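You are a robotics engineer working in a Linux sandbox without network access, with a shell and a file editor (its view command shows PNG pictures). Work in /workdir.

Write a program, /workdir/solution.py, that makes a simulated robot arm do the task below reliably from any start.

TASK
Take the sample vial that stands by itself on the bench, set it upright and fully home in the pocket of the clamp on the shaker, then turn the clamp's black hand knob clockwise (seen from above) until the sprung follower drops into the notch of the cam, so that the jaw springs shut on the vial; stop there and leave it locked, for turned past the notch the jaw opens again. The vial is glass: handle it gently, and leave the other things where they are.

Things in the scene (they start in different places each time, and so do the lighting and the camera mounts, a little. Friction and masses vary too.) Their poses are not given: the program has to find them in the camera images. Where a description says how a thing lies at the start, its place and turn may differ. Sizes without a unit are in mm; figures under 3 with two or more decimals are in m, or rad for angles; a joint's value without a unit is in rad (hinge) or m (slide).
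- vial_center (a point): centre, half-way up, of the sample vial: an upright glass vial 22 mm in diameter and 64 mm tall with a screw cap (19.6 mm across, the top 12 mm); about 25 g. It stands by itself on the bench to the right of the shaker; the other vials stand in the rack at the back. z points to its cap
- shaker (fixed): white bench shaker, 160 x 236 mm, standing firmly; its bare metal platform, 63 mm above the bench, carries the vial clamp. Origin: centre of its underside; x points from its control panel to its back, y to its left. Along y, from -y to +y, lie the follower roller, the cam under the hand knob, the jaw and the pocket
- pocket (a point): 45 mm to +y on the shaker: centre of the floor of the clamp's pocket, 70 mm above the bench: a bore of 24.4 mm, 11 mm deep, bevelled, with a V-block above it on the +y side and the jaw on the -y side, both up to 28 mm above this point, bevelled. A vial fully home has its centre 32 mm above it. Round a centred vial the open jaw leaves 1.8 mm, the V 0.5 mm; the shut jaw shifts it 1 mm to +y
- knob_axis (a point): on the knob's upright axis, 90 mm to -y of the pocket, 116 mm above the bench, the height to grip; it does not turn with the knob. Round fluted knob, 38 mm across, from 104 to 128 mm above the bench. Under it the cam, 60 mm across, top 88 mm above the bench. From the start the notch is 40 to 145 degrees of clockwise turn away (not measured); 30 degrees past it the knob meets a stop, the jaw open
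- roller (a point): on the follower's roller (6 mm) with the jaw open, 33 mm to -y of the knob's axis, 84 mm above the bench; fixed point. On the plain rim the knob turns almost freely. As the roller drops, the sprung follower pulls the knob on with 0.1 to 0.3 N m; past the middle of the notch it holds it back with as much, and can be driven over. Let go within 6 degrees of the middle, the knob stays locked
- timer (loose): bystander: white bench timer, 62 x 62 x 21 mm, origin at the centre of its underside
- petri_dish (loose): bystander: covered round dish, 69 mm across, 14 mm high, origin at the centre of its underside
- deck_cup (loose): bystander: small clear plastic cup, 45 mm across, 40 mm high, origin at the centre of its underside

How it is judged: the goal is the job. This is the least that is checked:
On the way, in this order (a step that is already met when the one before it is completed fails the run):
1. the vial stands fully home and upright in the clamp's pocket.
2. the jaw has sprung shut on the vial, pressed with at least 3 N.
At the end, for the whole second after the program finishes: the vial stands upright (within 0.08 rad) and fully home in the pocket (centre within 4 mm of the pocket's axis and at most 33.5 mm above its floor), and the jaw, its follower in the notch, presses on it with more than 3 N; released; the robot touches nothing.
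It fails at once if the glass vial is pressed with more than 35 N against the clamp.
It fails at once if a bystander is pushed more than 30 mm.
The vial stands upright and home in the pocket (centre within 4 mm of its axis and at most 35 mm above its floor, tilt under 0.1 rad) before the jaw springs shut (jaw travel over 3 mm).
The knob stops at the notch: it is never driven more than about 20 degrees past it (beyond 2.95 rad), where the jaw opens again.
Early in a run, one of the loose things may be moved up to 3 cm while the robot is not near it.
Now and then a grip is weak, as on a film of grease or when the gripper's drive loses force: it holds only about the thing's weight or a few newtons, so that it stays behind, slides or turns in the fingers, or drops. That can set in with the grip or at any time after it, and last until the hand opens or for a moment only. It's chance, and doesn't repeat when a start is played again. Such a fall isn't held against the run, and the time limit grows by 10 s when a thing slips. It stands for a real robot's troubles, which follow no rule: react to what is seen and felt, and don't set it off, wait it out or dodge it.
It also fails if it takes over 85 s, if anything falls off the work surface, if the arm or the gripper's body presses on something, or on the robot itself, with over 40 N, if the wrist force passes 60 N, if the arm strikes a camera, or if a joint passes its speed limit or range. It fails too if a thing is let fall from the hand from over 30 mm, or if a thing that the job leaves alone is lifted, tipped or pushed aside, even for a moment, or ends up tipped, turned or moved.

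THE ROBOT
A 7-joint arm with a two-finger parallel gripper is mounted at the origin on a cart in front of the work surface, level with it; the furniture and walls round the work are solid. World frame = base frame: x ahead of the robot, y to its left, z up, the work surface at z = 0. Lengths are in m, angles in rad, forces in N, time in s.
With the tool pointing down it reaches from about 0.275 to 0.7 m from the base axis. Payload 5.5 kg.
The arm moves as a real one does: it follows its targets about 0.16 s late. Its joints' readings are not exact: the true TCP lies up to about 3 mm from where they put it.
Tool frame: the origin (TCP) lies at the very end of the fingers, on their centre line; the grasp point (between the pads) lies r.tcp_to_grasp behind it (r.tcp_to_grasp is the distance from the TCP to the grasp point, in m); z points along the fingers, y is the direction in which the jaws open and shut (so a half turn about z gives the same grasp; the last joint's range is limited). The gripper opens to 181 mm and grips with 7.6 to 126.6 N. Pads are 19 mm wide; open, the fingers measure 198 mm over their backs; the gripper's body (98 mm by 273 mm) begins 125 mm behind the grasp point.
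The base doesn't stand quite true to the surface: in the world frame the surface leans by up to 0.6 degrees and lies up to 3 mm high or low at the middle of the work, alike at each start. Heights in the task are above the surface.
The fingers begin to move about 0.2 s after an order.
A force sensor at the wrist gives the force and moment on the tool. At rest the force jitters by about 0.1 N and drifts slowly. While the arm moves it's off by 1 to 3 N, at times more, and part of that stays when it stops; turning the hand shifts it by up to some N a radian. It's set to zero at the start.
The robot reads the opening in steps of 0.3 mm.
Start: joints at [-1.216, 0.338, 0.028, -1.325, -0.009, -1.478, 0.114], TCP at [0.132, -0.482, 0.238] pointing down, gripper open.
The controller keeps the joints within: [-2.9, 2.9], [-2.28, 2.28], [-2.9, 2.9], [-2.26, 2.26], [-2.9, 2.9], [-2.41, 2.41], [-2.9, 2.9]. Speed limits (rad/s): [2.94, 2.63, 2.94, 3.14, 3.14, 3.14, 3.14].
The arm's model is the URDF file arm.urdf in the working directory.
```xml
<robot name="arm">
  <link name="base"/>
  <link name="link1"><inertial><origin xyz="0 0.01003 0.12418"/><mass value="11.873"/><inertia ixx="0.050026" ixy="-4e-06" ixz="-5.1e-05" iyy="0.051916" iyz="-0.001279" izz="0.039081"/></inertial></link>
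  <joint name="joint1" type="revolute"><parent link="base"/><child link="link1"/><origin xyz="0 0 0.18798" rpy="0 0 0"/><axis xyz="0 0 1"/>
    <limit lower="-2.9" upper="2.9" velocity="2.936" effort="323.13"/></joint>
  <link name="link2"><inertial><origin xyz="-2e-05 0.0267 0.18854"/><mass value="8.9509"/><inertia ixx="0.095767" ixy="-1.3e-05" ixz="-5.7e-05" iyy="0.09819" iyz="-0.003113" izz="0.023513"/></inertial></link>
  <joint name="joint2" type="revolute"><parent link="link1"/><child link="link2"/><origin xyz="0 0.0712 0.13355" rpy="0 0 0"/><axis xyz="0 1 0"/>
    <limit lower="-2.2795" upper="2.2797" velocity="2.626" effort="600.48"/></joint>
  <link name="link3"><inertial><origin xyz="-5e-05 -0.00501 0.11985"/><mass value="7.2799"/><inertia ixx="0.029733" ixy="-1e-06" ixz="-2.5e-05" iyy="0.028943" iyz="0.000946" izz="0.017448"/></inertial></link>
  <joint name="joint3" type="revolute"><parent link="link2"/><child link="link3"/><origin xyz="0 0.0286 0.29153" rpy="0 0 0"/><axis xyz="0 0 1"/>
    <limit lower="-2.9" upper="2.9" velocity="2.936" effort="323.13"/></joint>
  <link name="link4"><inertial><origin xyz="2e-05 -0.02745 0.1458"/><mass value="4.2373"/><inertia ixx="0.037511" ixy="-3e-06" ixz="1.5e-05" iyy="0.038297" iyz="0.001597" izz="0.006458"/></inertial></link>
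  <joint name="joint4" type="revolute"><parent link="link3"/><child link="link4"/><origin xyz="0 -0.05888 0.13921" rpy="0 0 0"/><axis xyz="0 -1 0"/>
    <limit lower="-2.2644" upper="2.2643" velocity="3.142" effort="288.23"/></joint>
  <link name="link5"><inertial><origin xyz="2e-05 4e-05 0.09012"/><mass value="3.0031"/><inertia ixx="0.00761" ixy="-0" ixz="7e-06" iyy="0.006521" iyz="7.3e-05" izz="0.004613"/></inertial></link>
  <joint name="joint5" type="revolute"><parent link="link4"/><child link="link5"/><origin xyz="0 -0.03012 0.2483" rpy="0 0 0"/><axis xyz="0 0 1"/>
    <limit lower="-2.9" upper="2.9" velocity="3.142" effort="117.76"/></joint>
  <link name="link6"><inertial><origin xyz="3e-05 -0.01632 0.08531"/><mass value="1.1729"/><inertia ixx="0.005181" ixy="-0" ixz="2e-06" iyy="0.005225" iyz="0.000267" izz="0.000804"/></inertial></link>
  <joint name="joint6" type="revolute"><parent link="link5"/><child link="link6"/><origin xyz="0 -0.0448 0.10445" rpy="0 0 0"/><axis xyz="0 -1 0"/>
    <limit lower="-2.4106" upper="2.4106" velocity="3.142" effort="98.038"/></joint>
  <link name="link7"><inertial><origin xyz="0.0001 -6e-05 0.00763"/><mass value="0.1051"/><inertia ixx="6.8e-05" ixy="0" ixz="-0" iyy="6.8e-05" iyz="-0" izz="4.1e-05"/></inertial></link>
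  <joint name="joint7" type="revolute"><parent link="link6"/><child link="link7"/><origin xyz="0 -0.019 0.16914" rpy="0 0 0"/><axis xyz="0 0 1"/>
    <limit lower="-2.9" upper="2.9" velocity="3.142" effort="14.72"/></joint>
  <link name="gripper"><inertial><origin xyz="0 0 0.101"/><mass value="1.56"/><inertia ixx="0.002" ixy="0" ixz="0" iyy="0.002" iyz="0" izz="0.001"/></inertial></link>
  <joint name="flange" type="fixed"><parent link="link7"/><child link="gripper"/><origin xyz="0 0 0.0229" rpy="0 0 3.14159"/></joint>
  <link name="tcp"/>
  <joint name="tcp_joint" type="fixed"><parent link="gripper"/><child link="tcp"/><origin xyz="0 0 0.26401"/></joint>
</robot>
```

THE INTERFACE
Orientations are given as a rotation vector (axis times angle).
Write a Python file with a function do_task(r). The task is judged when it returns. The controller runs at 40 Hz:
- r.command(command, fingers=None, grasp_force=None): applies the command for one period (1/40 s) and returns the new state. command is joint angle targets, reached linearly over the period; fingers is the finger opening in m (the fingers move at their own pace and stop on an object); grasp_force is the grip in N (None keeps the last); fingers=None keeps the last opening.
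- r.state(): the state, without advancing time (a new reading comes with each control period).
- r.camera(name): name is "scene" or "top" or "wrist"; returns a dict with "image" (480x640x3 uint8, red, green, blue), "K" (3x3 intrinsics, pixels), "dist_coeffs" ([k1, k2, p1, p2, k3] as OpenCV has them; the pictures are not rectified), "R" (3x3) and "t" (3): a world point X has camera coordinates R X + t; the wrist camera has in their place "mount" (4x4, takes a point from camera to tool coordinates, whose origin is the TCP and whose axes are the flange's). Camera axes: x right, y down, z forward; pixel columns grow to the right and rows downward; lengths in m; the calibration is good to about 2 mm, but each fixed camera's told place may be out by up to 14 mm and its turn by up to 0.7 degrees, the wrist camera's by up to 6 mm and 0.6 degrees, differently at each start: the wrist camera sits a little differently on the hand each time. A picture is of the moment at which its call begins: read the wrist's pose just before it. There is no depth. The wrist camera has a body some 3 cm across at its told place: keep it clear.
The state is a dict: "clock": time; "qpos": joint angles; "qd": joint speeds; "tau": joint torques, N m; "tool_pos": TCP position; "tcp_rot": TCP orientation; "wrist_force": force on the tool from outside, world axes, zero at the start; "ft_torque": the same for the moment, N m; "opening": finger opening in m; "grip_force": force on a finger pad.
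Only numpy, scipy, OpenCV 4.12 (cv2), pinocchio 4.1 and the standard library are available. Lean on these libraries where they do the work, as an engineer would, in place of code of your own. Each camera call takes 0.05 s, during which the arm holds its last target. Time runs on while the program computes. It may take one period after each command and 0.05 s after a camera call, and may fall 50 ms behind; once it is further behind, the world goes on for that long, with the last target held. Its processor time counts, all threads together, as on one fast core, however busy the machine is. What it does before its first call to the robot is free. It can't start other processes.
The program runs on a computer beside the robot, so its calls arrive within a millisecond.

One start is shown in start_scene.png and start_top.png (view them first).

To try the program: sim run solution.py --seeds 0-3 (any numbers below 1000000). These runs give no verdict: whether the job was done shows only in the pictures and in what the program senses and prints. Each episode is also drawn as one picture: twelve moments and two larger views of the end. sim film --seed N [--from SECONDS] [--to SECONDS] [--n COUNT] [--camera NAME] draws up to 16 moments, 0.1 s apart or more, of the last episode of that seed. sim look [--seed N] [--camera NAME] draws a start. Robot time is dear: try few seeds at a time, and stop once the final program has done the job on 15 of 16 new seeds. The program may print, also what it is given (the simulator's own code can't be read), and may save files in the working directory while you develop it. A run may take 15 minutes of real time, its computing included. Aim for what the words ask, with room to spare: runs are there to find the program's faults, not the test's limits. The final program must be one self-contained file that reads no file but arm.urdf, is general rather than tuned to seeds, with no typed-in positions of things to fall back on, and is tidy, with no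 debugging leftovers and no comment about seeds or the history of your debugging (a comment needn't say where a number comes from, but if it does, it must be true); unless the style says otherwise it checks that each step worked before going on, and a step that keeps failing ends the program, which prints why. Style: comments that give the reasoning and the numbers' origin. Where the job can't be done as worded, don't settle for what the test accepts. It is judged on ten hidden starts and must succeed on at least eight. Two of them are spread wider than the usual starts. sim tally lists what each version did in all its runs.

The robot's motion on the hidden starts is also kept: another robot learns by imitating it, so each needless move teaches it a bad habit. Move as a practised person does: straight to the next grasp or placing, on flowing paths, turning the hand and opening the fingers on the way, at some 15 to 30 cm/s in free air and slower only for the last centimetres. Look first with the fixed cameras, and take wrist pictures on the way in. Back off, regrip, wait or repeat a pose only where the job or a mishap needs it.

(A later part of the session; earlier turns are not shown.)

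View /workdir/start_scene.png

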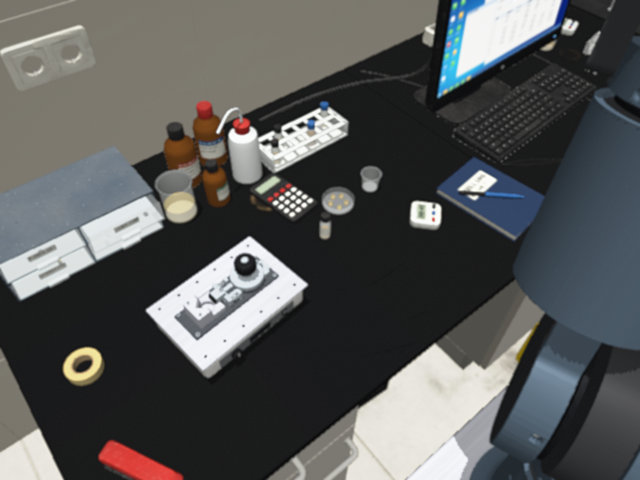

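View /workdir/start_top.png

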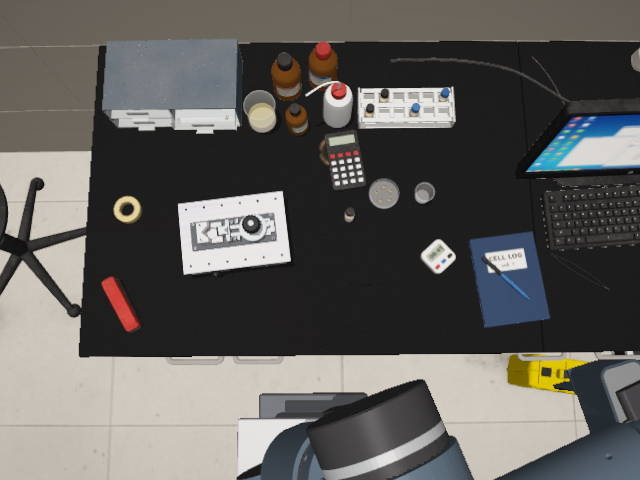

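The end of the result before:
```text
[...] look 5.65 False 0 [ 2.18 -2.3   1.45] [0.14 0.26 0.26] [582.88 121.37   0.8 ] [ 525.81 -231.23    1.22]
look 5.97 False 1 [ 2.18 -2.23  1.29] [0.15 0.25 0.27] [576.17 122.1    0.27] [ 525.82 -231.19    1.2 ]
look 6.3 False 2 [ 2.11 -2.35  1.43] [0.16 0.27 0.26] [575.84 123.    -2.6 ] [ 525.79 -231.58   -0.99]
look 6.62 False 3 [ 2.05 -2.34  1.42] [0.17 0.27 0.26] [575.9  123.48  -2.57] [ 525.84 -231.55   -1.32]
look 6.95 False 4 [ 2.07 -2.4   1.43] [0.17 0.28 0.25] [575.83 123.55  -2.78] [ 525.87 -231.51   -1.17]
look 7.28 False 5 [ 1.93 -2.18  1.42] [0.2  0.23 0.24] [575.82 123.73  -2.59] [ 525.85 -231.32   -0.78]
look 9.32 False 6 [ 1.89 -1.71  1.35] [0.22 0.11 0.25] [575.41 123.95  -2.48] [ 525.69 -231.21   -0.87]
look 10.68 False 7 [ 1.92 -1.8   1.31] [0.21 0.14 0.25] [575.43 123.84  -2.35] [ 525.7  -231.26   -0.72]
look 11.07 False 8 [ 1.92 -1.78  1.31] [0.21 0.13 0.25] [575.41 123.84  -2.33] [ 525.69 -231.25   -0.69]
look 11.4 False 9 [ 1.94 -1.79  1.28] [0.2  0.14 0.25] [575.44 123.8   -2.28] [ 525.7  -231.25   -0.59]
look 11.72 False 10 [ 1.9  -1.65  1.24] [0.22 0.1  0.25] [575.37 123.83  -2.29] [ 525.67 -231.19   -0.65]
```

```bash
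cd /workdir; cat > dev/show.py <<'E'
import pickle,sys,numpy as np,cv2
from scipy.spatial.transform import Rotation as Rot
np.set_printoptions(precision=2,suppress=True,linewidth=200)
shots,log=pickle.load(open(f'/workdir/data/run_{sys.argv[1]}.pkl','rb'))
if len(sys.argv)>2:
    k=int(sys.argv[4]) if len(sys.argv)>4 else 1
    for q,f,s in log[::k]:
        if float(sys.argv[2])<=s['clock']<=float(sys.argv[3]):
            R=Rot.from_rotvec(s['tcp_rot']).as_matrix()
            print('%.3f'%s['clock'],s['tool_pos']*1e3,'yaw %.1f'%np.degrees(np.arctan2(R[1,0],R[0,0])),s['wrist_force'],'tz %.3f'%s['ft_torque'][2],'o %.1f g %.1f'%(s['opening']*1e3,s['grip_force']))
else:
    ims=[]
    for n,s,c in shots:
        if n=='wrist':
            im=cv2.resize(c['image'][170:350,220:420,::-1],None,fx=1.6,fy=1.6,interpolation=cv2.INTER_CUBIC); cv2.putText(im,'%.2f'%s['clock'],(2,14),0,.5,(0,255,255)); ims.append(im)
    ims=ims[3:][-30:]
    while len(ims)%6: ims.append(0*ims[0])
    cv2.imwrite('/workdir/pics/a.png',np.vstack([np.hstack(ims[i:i+6]) for i in range(0,len(ims),6)]))
E
python dev/show.py 91828; python dev/show.py 91828 3.6 4.7 2; python dev/show.py 91828 7.1 11;  python dev/show.py 88e02 7.1 11 2
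```

View /workdir/pics/a.png

```text
3.625 [ 526.86 -231.47   88.89] yaw 70.3 [-1.23 -1.72 -0.75] tz 0.011 o 44.1 g 0.0
3.675 [ 525.39 -231.74   82.05] yaw 70.3 [-1.72 -1.29 -0.12] tz 0.013 o 44.1 g 0.0
3.775 [ 523.63 -232.25   68.23] yaw 70.2 [-1.08 -1.83 -0.12] tz 0.016 o 44.1 g 0.0
3.825 [ 523.23 -232.4    61.91] yaw 70.2 [-0.52 -1.44 -0.12] tz 0.017 o 44.1 g 0.0
3.875 [ 523.17 -232.55   55.84] yaw 70.2 [-0.58 -1.12 -0.28] tz 0.014 o 44.1 g 0.0
3.925 [ 522.96 -232.52   50.2 ] yaw 70.2 [-1.39 -1.01 -0.79] tz 0.013 o 44.1 g 0.0
3.975 [ 522.69 -232.39   45.3 ] yaw 70.2 [-1.12 -1.35 -0.88] tz 0.013 o 44.1 g 0.0
4.025 [ 522.55 -232.33   41.39] yaw 70.2 [-1.19 -0.56 -0.75] tz 0.007 o 44.1 g 0.0
4.075 [ 522.65 -232.36   38.57] yaw 70.2 [-0.94 -1.21 -0.63] tz 0.015 o 44.1 g 0.0
4.125 [ 522.97 -232.47   36.78] yaw 70.2 [-0.74 -1.7  -0.71] tz 0.023 o 44.1 g 0.0
4.175 [ 523.35 -232.6    35.83] yaw 70.2 [-0.82 -1.26 -0.5 ] tz 0.020 o 44.1 g 0.0
4.225 [ 523.67 -232.72   35.48] yaw 70.2 [-0.57 -1.26 -0.34] tz 0.013 o 42.6 g 0.0
4.275 [ 523.9  -232.8    35.41] yaw 70.1 [-0.52 -1.24 -0.12] tz 0.008 o 35.9 g 0.0
4.325 [ 524.   -232.84   35.35] yaw 70.1 [-0.76 -1.21 -0.44] tz 0.004 o 29.8 g 0.0
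4.375 [ 524.03 -232.84   35.31] yaw 70.1 [-0.76 -1.2  -0.39] tz 0.013 o 25.8 g 0.0
4.425 [ 524.01 -232.84   35.26] yaw 70.1 [-0.89 -1.17 -0.43] tz 0.021 o 22.5 g 0.0
4.475 [ 523.98 -232.83   35.24] yaw 70.1 [-0.72 -1.06  0.11] tz 0.004 o 20.7 g 12.0
4.525 [ 523.98 -232.83   35.22] yaw 70.1 [-0.73 -1.12  0.63] tz 0.021 o 20.7 g 12.0
4.625 [ 523.99 -232.83   35.21] yaw 70.1 [-0.76 -1.29  1.04] tz 0.006 o 20.7 g 12.0
7.100 [592.66 160.96 172.65] yaw 70.2 [0.12 0.06 1.36] tz 0.012 o 20.7 g 12.0
7.125 [593.23 161.78 170.29] yaw 70.2 [-0.28 -0.19  1.69] tz 0.012 o 20.7 g 12.0
7.150 [593.25 162.26 167.53] yaw 70.1 [-0.07 -0.5   1.31] tz 0.013 o 20.7 g 12.0
7.175 [592.91 162.47 164.5 ] yaw 70.1 [-0.68 -0.53  0.34] tz 0.014 o 20.7 g 12.0
7.200 [592.37 162.53 161.35] yaw 70.1 [-0.76 -0.68 -0.22] tz 0.011 o 20.7 g 12.0
7.225 [591.72 162.51 158.17] yaw 70.1 [-0.69 -1.11 -0.59] tz 0.021 o 20.7 g 12.0
7.300 [590.03 162.41 149.3 ] yaw 70.1 [-0.88 -1.74 -1.47] tz 0.018 o 20.7 g 12.0
7.325 [589.51 162.36 146.87] yaw 70.1 [-0.86 -1.42 -1.3 ] tz 0.011 o 20.7 g 12.0
7.350 [589.14 162.36 144.76] yaw 70.1 [-0.89 -1.55 -0.71] tz 0.012 o 20.7 g 12.0
7.375 [588.94 162.43 142.94] yaw 70.1 [-0.89 -1.31 -0.86] tz 0.014 o 20.7 g 12.0
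7.400 [588.88 162.54 141.39] yaw 70.1 [-1.   -1.38 -0.55] tz -0.003 o 20.7 g 12.0
7.425 [588.88 162.67 140.08] yaw 70.1 [-1.22 -1.21 -1.07] tz 0.022 o 20.7 g 12.0
7.450 [588.9  162.82 138.99] yaw 70.1 [-0.63 -1.74 -1.01] tz 0.016 o 20.7 g 12.0
7.475 [588.87 163.12 138.09] yaw 70.1 [-0.63 -1.33 -0.9 ] tz 0.026 o 20.7 g 12.0
7.500 [588.85 163.4  137.37] yaw 70.1 [-0.71 -0.99 -0.51] tz 0.009 o 20.7 g 12.0
7.525 [588.88 163.59 136.82] yaw 70.1 [-0.55 -0.91 -0.51] tz 0.008 o 20.7 g 12.0
7.550 [588.94 163.72 136.4 ] yaw 70.1 [-0.49 -0.96 -0.46] tz 0.020 o 20.7 g 12.0
7.575 [589.01 163.83 136.07] yaw 70.1 [-0.54 -0.93 -0.54] tz 0.013 o 20.7 g 12.0
7.600 [589.09 163.93 135.8 ] yaw 70.1 [-0.54 -1.02 -0.42] tz 0.003 o 20.7 g 12.0
7.625 [589.18 164.02 135.54] yaw 70.1 [-0.64 -0.95 -0.55] tz 0.004 o 20.7 g 12.0
7.650 [589.27 164.09 135.29] yaw 70.1 [-0.64 -1.17 -0.35] tz 0.005 o 20.7 g 12.0
7.675 [589.35 164.15 135.  ] yaw 70.1 [-0.77 -0.93 -0.17] tz 0.012 o 20.7 g 12.0
7.700 [589.42 164.2  134.67] yaw 70.1 [-0.6  -0.93 -0.32] tz 0.014 o 20.7 g 12.0
7.725 [589.48 164.23 134.27] yaw 70.1 [-0.76 -0.89 -0.44] tz -0.003 o 20.7 g 12.0
7.750 [589.52 164.26 133.81] yaw 70.1 [-0.72 -1.   -0.2 ] tz 0.014 o 20.7 g 12.0
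7.775 [589.54 164.27 133.27] yaw 70.1 [-0.59 -0.78 -0.18] tz 0.013 o 20.7 g 12.0
7.800 [589.54 164.29 132.65] yaw 70.1 [-0.54 -0.82 -0.09] tz 0.023 o 20.7 g 12.0
7.825 [589.53 164.3  131.97] yaw 70.1 [-0.69 -1.08 -0.22] tz 0.013 o 20.7 g 12.0
7.850 [589.51 164.3  131.22] yaw 70.1 [-0.47 -1.2   0.06] tz 0.015 o 20.7 g 12.0
7.875 [589.47 164.3  130.41] yaw 70.1 [-0.57 -0.95  0.2 ] tz 0.012 o 20.7 g 12.0
7.900 [589.44 164.3  129.54] yaw 70.1 [-0.7  -0.9   0.08] tz 0.015 o 20.7 g 12.0
7.925 [589.4  164.3  128.63] yaw 70.1 [-0.74 -0.91  0.  ] tz 0.016 o 20.7 g 12.0
7.950 [589.36 164.31 127.68] yaw 70.1 [-1.05 -1.19 -0.  ] tz 0.015 o 20.7 g 12.0
7.975 [589.32 164.31 126.68] yaw 70.1 [-1.16 -1.53 -0.14] tz 0.024 o 20.7 g 12.0
8.000 [589.29 164.32 125.65] yaw 70.1 [-1.2  -1.38  0.03] tz 0.008 o 20.7 g 12.0
8.025 [589.26 164.33 124.6 ] yaw 70.1 [-0.9  -1.18 -0.35] tz 0.007 o 20.7 g 12.0
8.050 [589.24 164.34 123.51] yaw 70.1 [-0.72 -0.86 -0.38] tz 0.013 o 20.7 g 12.0
8.075 [589.22 164.35 122.41] yaw 70.1 [-0.66 -0.76 -0.23] tz 0.005 o 20.7 g 12.0
8.100 [589.2  164.37 121.29] yaw 70.1 [-0.63 -0.95 -0.04] tz 0.008 o 20.7 g 12.0
8.125 [589.19 164.38 120.17] yaw 70.1 [-1.1  -1.09 -0.03] tz 0.021 o 20.7 g 12.0
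8.150 [589.17 164.4  119.04] yaw 70.1 [-1.19 -1.42 -0.18] tz 0.010 o 20.7 g 12.0
8.175 [589.16 164.42 117.91] yaw 70.1 [-1.14 -1.11 -0.22] tz 0.008 o 20.7 g 12.0
8.200 [589.16 164.44 116.8 ] yaw 70.1 [-1.15 -1.29 -0.05] tz 0.016 o 20.7 g 12.0
8.225 [589.15 164.46 115.69] yaw 70.1 [-1.25 -1.26  0.27] tz 0.024 o 20.7 g 12.0
8.250 [589.15 164.48 114.61] yaw 70.1 [-1.06 -1.83 -0.06] tz 0.008 o 20.7 g 12.0
8.275 [589.15 164.5  113.55] yaw 70.1 [-0.9  -1.42 -0.14] tz 0.013 o 20.7 g 12.0
8.300 [589.14 164.51 112.53] yaw 70.1 [-0.8  -1.58 -0.1 ] tz 0.027 o 20.7 g 12.0
8.325 [589.14 164.54 111.54] yaw 70.1 [-0.97 -2.2   0.22] tz 0.013 o 20.7 g 12.0
8.350 [589.15 164.55 110.6 ] yaw 70.2 [-1.15 -2.06  0.15] tz 0.024 o 20.7 g 12.0
8.375 [589.15 164.57 109.71] yaw 70.2 [-1.03 -1.97 -0.35] tz 0.015 o 20.7 g 12.0
8.400 [589.17 164.59 108.88] yaw 70.2 [-1.08 -1.6  -0.08] tz 0.021 o 20.7 g 12.0
8.425 [589.18 164.61 108.1 ] yaw 70.2 [-1.   -1.71 -0.09] tz 0.013 o 20.7 g 12.0
8.450 [589.2  164.63 107.37] yaw 70.2 [-1.08 -1.54  0.01] tz 0.012 o 20.7 g 12.0
8.475 [589.22 164.65 106.7 ] yaw 70.2 [-0.81 -1.79 -0.1 ] tz 0.010 o 20.7 g 12.0
8.500 [589.26 164.67 106.06] yaw 70.2 [-0.61 -1.18 -0.23] tz 0.020 o 20.7 g 12.0
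8.525 [589.32 164.61 105.47] yaw 70.2 [-0.85 -1.31 -0.47] tz 0.031 o 20.7 g 12.0
8.550 [589.37 164.5  104.92] yaw 70.2 [-0.84 -1.08 -0.43] tz 0.018 o 20.7 g 12.0
8.575 [589.43 164.35 104.42] yaw 70.2 [-0.88 -1.26 -0.54] tz 0.004 o 20.7 g 12.0
8.600 [589.5  164.16 103.96] yaw 70.2 [-0.78 -1.45 -0.58] tz 0.017 o 20.7 g 12.0
8.625 [589.56 163.96 103.55] yaw 70.2 [-1.02 -1.64  0.46] tz 0.018 o 20.7 g 12.0
8.650 [589.74 163.77 103.33] yaw 70.2 [-1.99 -1.05 15.96] tz 0.027 o 20.7 g 12.0
8.675 [589.93 163.66 103.21] yaw 70.2 [-2.96  0.07 19.27] tz 0.016 o 20.7 g 12.0
8.700 [590.1  163.55 103.21] yaw 70.1 [-3.14  0.15 18.86] tz 0.021 o 20.7 g 12.0
8.725 [590.16 163.46 103.21] yaw 70.1 [-3.16  0.52 19.26] tz 0.030 o 20.7 g 12.0
8.750 [590.19 163.39 103.21] yaw 70.1 [-3.    0.7  19.02] tz 0.015 o 20.7 g 12.0
8.775 [590.2  163.34 103.21] yaw 70.1 [-2.74  0.76 19.04] tz 0.027 o 20.7 g 12.0
8.800 [590.2  163.32 103.21] yaw 70.1 [-2.99  0.84 19.13] tz 0.036 o 20.7 g 12.0
8.825 [590.21 163.3  103.21] yaw 70.1 [-3.12  0.98 19.21] tz 0.008 o 20.7 g 12.0
8.850 [590.21 163.3  103.21] yaw 70.1 [-3.06  0.99 19.13] tz 0.030 o 20.7 g 12.0
8.875 [590.1  163.24 103.06] yaw 70.1 [-2.08 -1.75 -1.79] tz 0.020 o 22.2 g 0.0
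8.900 [590.17 163.28 103.14] yaw 70.1 [-0.8  -1.06  0.56] tz 0.007 o 25.2 g 0.0
8.925 [590.13 163.25 103.09] yaw 70.1 [-1.19 -1.52 -0.52] tz 0.026 o 29.5 g 0.0
8.950 [590.16 163.28 103.12] yaw 70.1 [-1.1  -1.14  0.16] tz 0.016 o 34.0 g 0.0
8.975 [590.14 163.25 103.1 ] yaw 70.1 [-1.06 -1.71 -0.29] tz 0.028 o 38.9 g 0.0
9.000 [590.16 163.22 103.11] yaw 70.1 [-1.06 -1.17  0.02] tz 0.014 o 44.1 g 0.0
9.025 [590.19 163.1  103.11] yaw 70.1 [-1.2  -1.51 -0.16] tz 0.007 o 48.3 g 0.0
9.050 [590.23 162.97 103.11] yaw 70.2 [-1.33 -1.33 -0.1 ] tz 0.012 o 50.5 g 0.0
9.075 [590.15 162.69 103.02] yaw 70.2 [-0.9  -1.27  0.58] tz 0.023 o 52.0 g 0.0
9.100 [589.8  162.17 102.72] yaw 70.2 [-0.79 -0.69  0.28] tz 0.019 o 52.9 g 0.0
9.125 [589.29 161.39 102.17] yaw 70.2 [-0.68 -0.61  1.07] tz 0.016 o 53.2 g 0.0
9.150 [588.69 160.32 101.33] yaw 70.2 [-0.2  -0.01  0.25] tz 0.014 o 53.5 g 0.0
9.175 [587.93 158.84 100.41] yaw 70.2 [-0.28  0.02 -0.01] tz 0.014 o 53.8 g 0.0
9.200 [586.97 156.91  99.55] yaw 70.3 [-0.22 -0.43 -0.68] tz 0.020 o 53.8 g 0.0
9.225 [585.84 154.47  98.87] yaw 70.3 [-0.9  -0.02 -1.03] tz 0.021 o 53.8 g 0.0
9.250 [584.58 151.53  98.46] yaw 70.3 [-0.38  0.04 -0.68] tz 0.005 o 53.8 g 0.0
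9.275 [583.25 148.1   98.35] yaw 70.4 [-0.48  0.02 -0.38] tz 0.010 o 54.1 g 0.0
9.350 [578.8  134.95  99.29] yaw 70.5 [-0.2  -1.53 -1.04] tz 0.021 o 54.1 g 0.0
9.375 [577.19 130.23  99.95] yaw 70.4 [-1.25 -1.35 -0.15] tz 0.013 o 54.1 g 0.0
9.400 [575.71 125.52 100.66] yaw 70.4 [-1.89 -1.21  0.55] tz 0.019 o 54.1 g 0.0
9.425 [574.31 120.71 101.34] yaw 70.5 [-1.   -0.85  0.79] tz 0.017 o 54.1 g 0.0
9.450 [572.86 115.81 101.96] yaw 70.5 [-0.59 -1.17  0.62] tz 0.011 o 54.1 g 0.0
9.475 [571.34 110.91 102.51] yaw 70.5 [-0.5  -2.08  0.24] tz 0.012 o 54.1 g 0.0
9.500 [569.77 106.09 102.99] yaw 70.5 [-1.25 -1.58 -0.02] tz 0.008 o 54.1 g 0.0
9.525 [568.21 101.5  103.43] yaw 70.5 [-1.11 -1.9  -0.24] tz 0.012 o 54.1 g 0.0
9.550 [566.74  97.23 103.83] yaw 70.5 [-1.25 -2.24 -0.34] tz 0.017 o 54.1 g 0.0
9.575 [565.42  93.37 104.21] yaw 70.5 [-1.28 -2.45 -0.12] tz 0.033 o 54.1 g 0.0
9.600 [564.31  90.01 104.59] yaw 70.5 [-0.77 -3.27  0.62] tz 0.011 o 54.1 g 0.0
9.625 [563.43  87.18 104.97] yaw 70.5 [-0.61 -2.6   0.16] tz 0.010 o 54.1 g 0.0
9.650 [562.78  84.9  105.34] yaw 70.5 [-1.18 -3.4   0.15] tz 0.022 o 54.1 g 0.0
9.675 [562.34  83.15 105.68] yaw 70.5 [-1.2  -3.25  0.48] tz 0.012 o 54.1 g 0.0
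9.700 [562.07  81.88 105.97] yaw 70.5 [-1.1  -2.61 -0.13] tz 0.021 o 54.1 g 0.0
9.725 [561.92  81.03 106.17] yaw 70.5 [-1.1  -2.45 -0.21] tz 0.023 o 54.1 g 0.0
9.750 [561.83  80.52 106.29] yaw 70.5 [-0.99 -2.37  0.02] tz 0.021 o 54.1 g 0.0
9.775 [561.77  80.27 106.32] yaw 70.6 [-0.93 -2.03  0.05] tz 0.016 o 54.1 g 0.0
9.800 [561.68  80.2  106.27] yaw 70.6 [-0.8  -1.75  0.04] tz 0.019 o 54.1 g 0.0
9.825 [561.57  80.21 106.16] yaw 70.6 [-0.62 -1.18 -0.06] tz 0.016 o 54.1 g 0.0
9.850 [561.45  80.16 106.03] yaw 70.6 [-0.61 -1.64  0.2 ] tz 0.012 o 54.1 g 0.0
9.875 [561.29  80.14 105.88] yaw 70.6 [-0.86 -1.21 -0.05] tz 0.020 o 54.1 g 0.0
9.900 [561.15  80.1  105.77] yaw 70.6 [-1.01 -1.51 -0.03] tz 0.028 o 54.1 g 0.0
9.925 [561.    80.08 105.67] yaw 70.7 [-0.55 -2.    0.16] tz 0.026 o 54.1 g 0.0
9.950 [560.85  80.24 105.6 ] yaw 70.6 [-0.95 -1.58  0.07] tz 0.027 o 54.1 g 0.0
9.975 [560.72  80.38 105.58] yaw 70.6 [-1.25 -1.47 -0.05] tz 0.010 o 54.1 g 0.0
10.000 [560.67  80.44 105.61] yaw 70.6 [-1.01 -1.71 -0.09] tz 0.009 o 54.1 g 0.0
10.025 [560.65  80.46 105.69] yaw 70.6 [-1.11 -1.5  -0.26] tz 0.021 o 52.6 g 0.0
10.050 [560.66  80.46 105.79] yaw 70.6 [-1.1  -1.54 -0.04] tz 0.024 o 49.6 g 0.0
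10.075 [560.69  80.48 105.9 ] yaw 70.6 [-1.06 -1.45  0.05] tz 0.021 o 46.8 g 0.0
10.100 [560.72  80.5  106.01] yaw 70.6 [-0.88 -1.5   0.26] tz 0.016 o 44.4 g 0.0
10.125 [560.75  80.51 106.12] yaw 70.6 [-0.79 -1.2   0.05] tz 0.018 o 42.3 g 0.0
10.150 [560.78  80.54 106.22] yaw 70.6 [-0.74 -1.24  0.18] tz 0.016 o 40.4 g 0.0
10.175 [560.8   80.55 106.32] yaw 70.6 [-0.71 -1.37  0.15] tz 0.021 o 38.9 g 0.0
10.200 [560.77  80.57 106.36] yaw 70.6 [-0.99 -1.85 -3.73] tz 0.016 o 38.3 g 29.4
10.225 [560.75  80.57 106.38] yaw 70.6 [ 0.5  -1.85 -5.7 ] tz 0.026 o 38.3 g 30.0
10.250 [560.74  80.57 106.37] yaw 70.6 [ 0.7  -1.86 -5.01] tz 0.029 o 38.3 g 30.0
10.275 [560.76  80.57 106.36] yaw 70.6 [-0.37 -2.08 -3.63] tz 0.011 o 38.3 g 30.0
10.300 [560.76  80.57 106.36] yaw 70.6 [ 0.07 -1.96 -3.54] tz 0.019 o 38.3 g 30.0
10.325 [560.76  80.57 106.36] yaw 70.6 [ 0.09 -1.89 -4.11] tz 0.022 o 38.3 g 30.0
10.350 [560.76  80.57 106.37] yaw 70.6 [ 0.18 -2.05 -4.93] tz 0.028 o 38.3 g 30.0
10.375 [560.76  80.57 106.37] yaw 70.6 [ 0.23 -2.04 -5.46] tz 0.025 o 38.3 g 30.0
10.400 [560.75  80.57 106.38] yaw 70.6 [ 0.16 -2.02 -6.  ] tz 0.056 o 38.3 g 30.0
10.425 [560.75  80.58 106.38] yaw 70.5 [ 0.4  -1.99 -6.24] tz 0.084 o 38.3 g 30.0
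10.450 [560.75  80.58 106.38] yaw 70.3 [-0.07 -1.6  -6.79] tz 0.069 o 38.3 g 30.0
10.475 [560.75  80.58 106.39] yaw 70.0 [ 0.06 -1.64 -7.08] tz 0.063 o 38.3 g 30.0
10.500 [560.75  80.58 106.39] yaw 69.6 [-0.4  -1.68 -7.45] tz 0.074 o 38.3 g 30.0
10.525 [560.74  80.58 106.4 ] yaw 69.2 [-0.79 -1.76 -7.98] tz 0.091 o 38.3 g 30.0
10.550 [560.74  80.58 106.4 ] yaw 68.8 [-0.75 -1.63 -8.15] tz 0.093 o 38.3 g 30.0
10.575 [560.74  80.58 106.4 ] yaw 68.3 [-0.95 -1.76 -8.31] tz 0.133 o 38.3 g 30.0
10.600 [560.74  80.59 106.4 ] yaw 67.7 [-0.82 -1.53 -8.29] tz 0.149 o 38.3 g 30.0
10.625 [560.71  80.59 106.39] yaw 67.0 [-2.56 -1.01 -7.68] tz 0.025 o 38.3 g 30.0
10.700 [560.71  80.6  106.39] yaw 66.3 [-2.33 -0.96 -7.59] tz -0.022 o 38.3 g 30.0
10.725 [560.71  80.6  106.4 ] yaw 66.5 [-2.5  -1.08 -7.52] tz -0.055 o 38.3 g 30.0
10.750 [560.71  80.6  106.39] yaw 66.7 [-2.64 -1.12 -7.59] tz -0.047 o 38.3 g 30.0
10.775 [560.71  80.59 106.39] yaw 66.9 [-2.61 -1.11 -7.75] tz -0.045 o 38.3 g 30.0
10.800 [560.71  80.6  106.39] yaw 67.0 [-2.41 -1.2  -7.89] tz -0.028 o 38.3 g 30.0
10.825 [560.71  80.6  106.4 ] yaw 67.2 [-2.23 -1.32 -7.89] tz -0.022 o 38.3 g 30.0
10.850 [560.72  80.6  106.4 ] yaw 67.3 [-2.21 -1.09 -7.92] tz -0.024 o 38.3 g 30.0
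10.875 [560.72  80.59 106.39] yaw 67.3 [-2.16 -1.06 -7.87] tz -0.034 o 38.3 g 30.0
10.900 [560.82  80.59 106.46] yaw 67.4 [ 0.58 -1.1   0.62] tz 0.022 o 39.8 g 0.0
10.925 [560.79  80.59 106.49] yaw 67.5 [-1.16 -1.29 -0.79] tz 0.014 o 42.9 g 0.0
10.950 [560.85  80.59 106.61] yaw 67.5 [-0.75 -1.2   0.11] tz 0.018 o 47.1 g 0.0
10.975 [560.87  80.6  106.7 ] yaw 67.5 [-1.04 -1.43 -0.34] tz 0.008 o 51.7 g 0.0
11.000 [560.92  80.61 106.82] yaw 67.6 [-0.62 -1.09 -0.19] tz 0.020 o 56.5 g 0.0
7.175 [552.05 246.82 140.2 ] yaw 108.0 [-1.1   1.29 -1.  ] tz 0.012 o 20.7 g 12.0
7.225 [552.02 247.11 138.92] yaw 108.0 [-0.8   0.78 -0.8 ] tz 0.013 o 20.7 g 12.0
7.275 [552.14 247.39 138.25] yaw 108.0 [-0.67  0.8  -0.51] tz -0.003 o 20.7 g 12.0
7.325 [552.29 247.62 137.91] yaw 108.0 [-0.87  0.96  0.03] tz 0.012 o 20.7 g 12.0
7.375 [552.39 247.78 137.64] yaw 108.0 [-0.83  0.93  0.09] tz 0.019 o 20.7 g 12.0
7.425 [552.43 247.85 137.28] yaw 108.0 [-1.    0.91  0.12] tz 0.028 o 20.7 g 12.0
7.475 [552.46 247.88 136.76] yaw 108.0 [-0.98  1.02  0.24] tz 0.022 o 20.7 g 12.0
7.525 [552.48 247.92 136.  ] yaw 108.0 [-1.17  1.    0.16] tz 0.017 o 20.7 g 12.0
7.575 [552.5  247.94 134.98] yaw 108.0 [-0.91  1.05  0.25] tz 0.014 o 20.7 g 12.0
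7.625 [552.49 247.97 133.69] yaw 108.0 [-0.71  1.11 -0.2 ] tz 0.006 o 20.7 g 12.0
7.675 [552.48 247.99 132.15] yaw 108.0 [-0.32  0.7  -0.  ] tz 0.016 o 20.7 g 12.0
7.725 [552.45 248.01 130.38] yaw 108.0 [-0.25  0.99  0.3 ] tz 0.004 o 20.7 g 12.0
7.775 [552.43 248.03 128.44] yaw 108.0 [-0.4   0.98  0.55] tz 0.009 o 20.7 g 12.0
7.825 [552.42 248.06 126.36] yaw 108.0 [-0.9   1.51  0.5 ] tz 0.016 o 20.7 g 12.0
7.875 [552.4  248.1  124.17] yaw 108.0 [-0.42  1.19 -0.24] tz -0.004 o 20.7 g 12.0
7.925 [552.39 248.15 121.92] yaw 108.0 [-0.83  0.67  0.11] tz 0.023 o 20.7 g 12.0
7.975 [552.39 248.18 119.66] yaw 108.0 [-0.07  0.99  0.32] tz 0.004 o 20.7 g 12.0
8.025 [552.39 248.23 117.43] yaw 108.1 [-0.5   1.39 -0.03] tz 0.014 o 20.7 g 12.0
8.075 [552.4  248.28 115.29] yaw 108.1 [-0.88  1.61  0.19] tz -0.001 o 20.7 g 12.0
8.125 [552.45 248.22 113.28] yaw 108.1 [-0.25  1.17 -0.14] tz 0.011 o 20.7 g 12.0
8.175 [552.59 247.94 111.45] yaw 108.1 [-0.42  1.25  0.06] tz -0.002 o 20.7 g 12.0
8.225 [552.79 247.55 109.82] yaw 108.1 [-0.68  1.45 -0.37] tz 0.012 o 20.7 g 12.0
8.275 [553.03 247.15 108.42] yaw 108.1 [-1.07  1.05 -0.18] tz 0.011 o 20.7 g 12.0
8.325 [553.27 246.8  107.19] yaw 108.1 [-0.69  1.07 -0.24] tz 0.016 o 20.7 g 12.0
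8.375 [553.45 246.53 106.13] yaw 108.0 [-0.76  0.83  0.26] tz 0.013 o 20.7 g 12.0
8.425 [553.55 246.35 105.26] yaw 108.0 [-0.79  1.01 -0.3 ] tz 0.014 o 20.7 g 12.0
8.475 [553.61 246.28 104.58] yaw 108.0 [-0.66  1.14 -0.41] tz 0.022 o 20.7 g 12.0
8.525 [553.65 246.29 104.07] yaw 108.0 [-0.83  1.28 -0.28] tz 0.016 o 20.7 g 12.0
8.575 [553.83 246.37 103.84] yaw 108.0 [-0.93  1.07 10.53] tz 0.015 o 20.7 g 12.0
8.625 [553.93 246.43 103.82] yaw 108.0 [-1.48  0.82 11.03] tz 0.020 o 20.7 g 12.0
8.675 [553.94 246.43 103.83] yaw 108.0 [-1.56  0.96 11.05] tz 0.008 o 20.7 g 12.0
8.725 [553.94 246.43 103.82] yaw 108.0 [-1.51  1.   10.96] tz 0.016 o 20.7 g 12.0
8.775 [553.87 246.43 103.74] yaw 108.0 [-1.41  1.07 -0.46] tz 0.007 o 22.2 g 0.0
8.825 [553.89 246.42 103.76] yaw 108.0 [-0.83  1.04  0.08] tz 0.011 o 29.5 g 0.0
8.875 [553.89 246.43 103.76] yaw 108.0 [-0.92  1.06  0.4 ] tz 0.020 o 38.9 g 0.0
8.925 [553.89 246.43 103.76] yaw 108.0 [-1.01  1.11  0.27] tz 0.006 o 48.3 g 0.0
8.975 [553.91 246.41 103.76] yaw 108.0 [-1.24  1.77  0.21] tz 0.020 o 52.0 g 0.0
9.025 [554.19 245.77 103.76] yaw 108.1 [-0.95  1.82  0.22] tz 0.004 o 53.2 g 0.0
9.075 [554.62 243.6  103.46] yaw 108.1 [-1.11  2.14  0.05] tz 0.006 o 53.8 g 0.0
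9.125 [555.43 239.39 102.9 ] yaw 108.2 [-1.48  2.61  0.55] tz 0.022 o 53.8 g 0.0
9.175 [556.93 233.03 102.22] yaw 108.2 [-0.81  2.76 -0.08] tz 0.007 o 54.1 g 0.0
9.275 [562.26 214.58 101.27] yaw 108.1 [-0.97  1.83 -0.62] tz 0.008 o 54.1 g 0.0
9.325 [565.6  204.65 101.5 ] yaw 108.1 [-1.04  1.51  0.02] tz 0.009 o 54.1 g 0.0
9.375 [569.24 194.56 102.  ] yaw 108.0 [-0.95  0.22 -0.19] tz 0.008 o 54.1 g 0.0
9.425 [572.6  184.91 102.42] yaw 108.0 [-0.38  0.5   0.01] tz 0.017 o 54.1 g 0.0
9.475 [575.35 176.48 102.66] yaw 107.9 [-0.33 -0.13 -0.24] tz 0.020 o 54.1 g 0.0
9.525 [577.4  169.93 102.89] yaw 107.8 [-0.56  0.06 -0.28] tz 0.006 o 54.1 g 0.0
9.575 [578.78 165.58 103.2 ] yaw 107.8 [0.01 0.5  0.5 ] tz 0.006 o 54.1 g 0.0
9.625 [579.58 163.26 103.57] yaw 107.8 [-0.29  0.08  0.48] tz 0.007 o 54.1 g 0.0
9.675 [579.94 162.44 103.92] yaw 107.9 [-0.12  0.74  0.16] tz 0.012 o 54.1 g 0.0
9.725 [580.05 162.43 104.18] yaw 108.0 [-0.42  1.62  0.27] tz 0.006 o 54.1 g 0.0
9.775 [580.09 162.44 104.31] yaw 108.0 [-0.8   1.49  0.46] tz 0.013 o 54.1 g 0.0
9.825 [580.1  162.44 104.34] yaw 108.0 [-0.77  1.35  0.35] tz 0.015 o 54.1 g 0.0
9.875 [579.98 162.4  104.36] yaw 108.1 [-1.11  1.22 -0.25] tz 0.020 o 54.1 g 0.0
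9.925 [580.08 162.42 104.7 ] yaw 108.1 [-1.18  1.2  -0.04] tz 0.013 o 52.6 g 0.0
9.975 [580.57 162.6  105.14] yaw 108.1 [-0.87  1.12 -0.28] tz 0.009 o 46.8 g 0.0
10.025 [581.   162.76 105.49] yaw 108.1 [-0.65  1.09 -0.01] tz 0.007 o 42.3 g 0.0
10.075 [581.22 162.84 105.72] yaw 108.1 [-0.46  1.03  0.06] tz 0.016 o 38.9 g 0.0
10.125 [581.19 162.83 105.77] yaw 108.1 [-0.63  0.83 -5.38] tz 0.026 o 38.3 g 30.1
10.175 [581.19 162.84 105.78] yaw 108.1 [-0.43  0.87 -5.8 ] tz 0.030 o 38.3 g 30.0
10.225 [581.19 162.84 105.8 ] yaw 108.1 [-0.32  0.66 -8.43] tz 0.028 o 38.3 g 30.0
10.275 [581.19 162.83 105.82] yaw 108.1 [ -0.17   0.48 -11.18] tz 0.023 o 38.3 g 30.0
10.325 [581.19 162.84 105.83] yaw 107.9 [  0.02   0.18 -12.78] tz 0.093 o 38.3 g 30.0
10.375 [581.19 162.84 105.85] yaw 107.4 [  0.06   0.32 -14.86] tz 0.078 o 38.3 g 30.0
10.425 [581.18 162.84 105.86] yaw 106.6 [ -0.09   0.26 -16.52] tz 0.072 o 38.3 g 30.0
10.475 [581.18 162.84 105.87] yaw 105.7 [  0.37   0.33 -17.75] tz 0.078 o 38.3 g 30.0
10.525 [581.18 162.84 105.87] yaw 104.5 [  0.19   0.28 -17.95] tz 0.157 o 38.3 g 30.0
10.625 [581.17 162.84 105.87] yaw 103.0 [ -0.43   0.16 -17.96] tz 0.010 o 38.3 g 30.0
10.675 [581.15 162.83 105.87] yaw 103.4 [ -1.19  -0.05 -17.54] tz -0.065 o 38.3 g 30.0
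10.725 [581.16 162.83 105.87] yaw 103.8 [ -0.92  -0.05 -17.7 ] tz -0.060 o 38.3 g 30.0
10.775 [581.16 162.84 105.87] yaw 104.0 [ -0.92   0.08 -17.55] tz -0.055 o 38.3 g 30.0
10.825 [581.29 162.86 106.03] yaw 104.2 [0.25 1.61 0.45] tz -0.007 o 39.8 g 0.0
10.875 [581.98 163.11 106.69] yaw 104.3 [-0.07  1.41  0.61] tz -0.009 o 47.1 g 0.0
10.925 [582.6  163.34 107.28] yaw 104.4 [-0.07  1.27  0.22] tz 0.011 o 56.5 g 0.0
```

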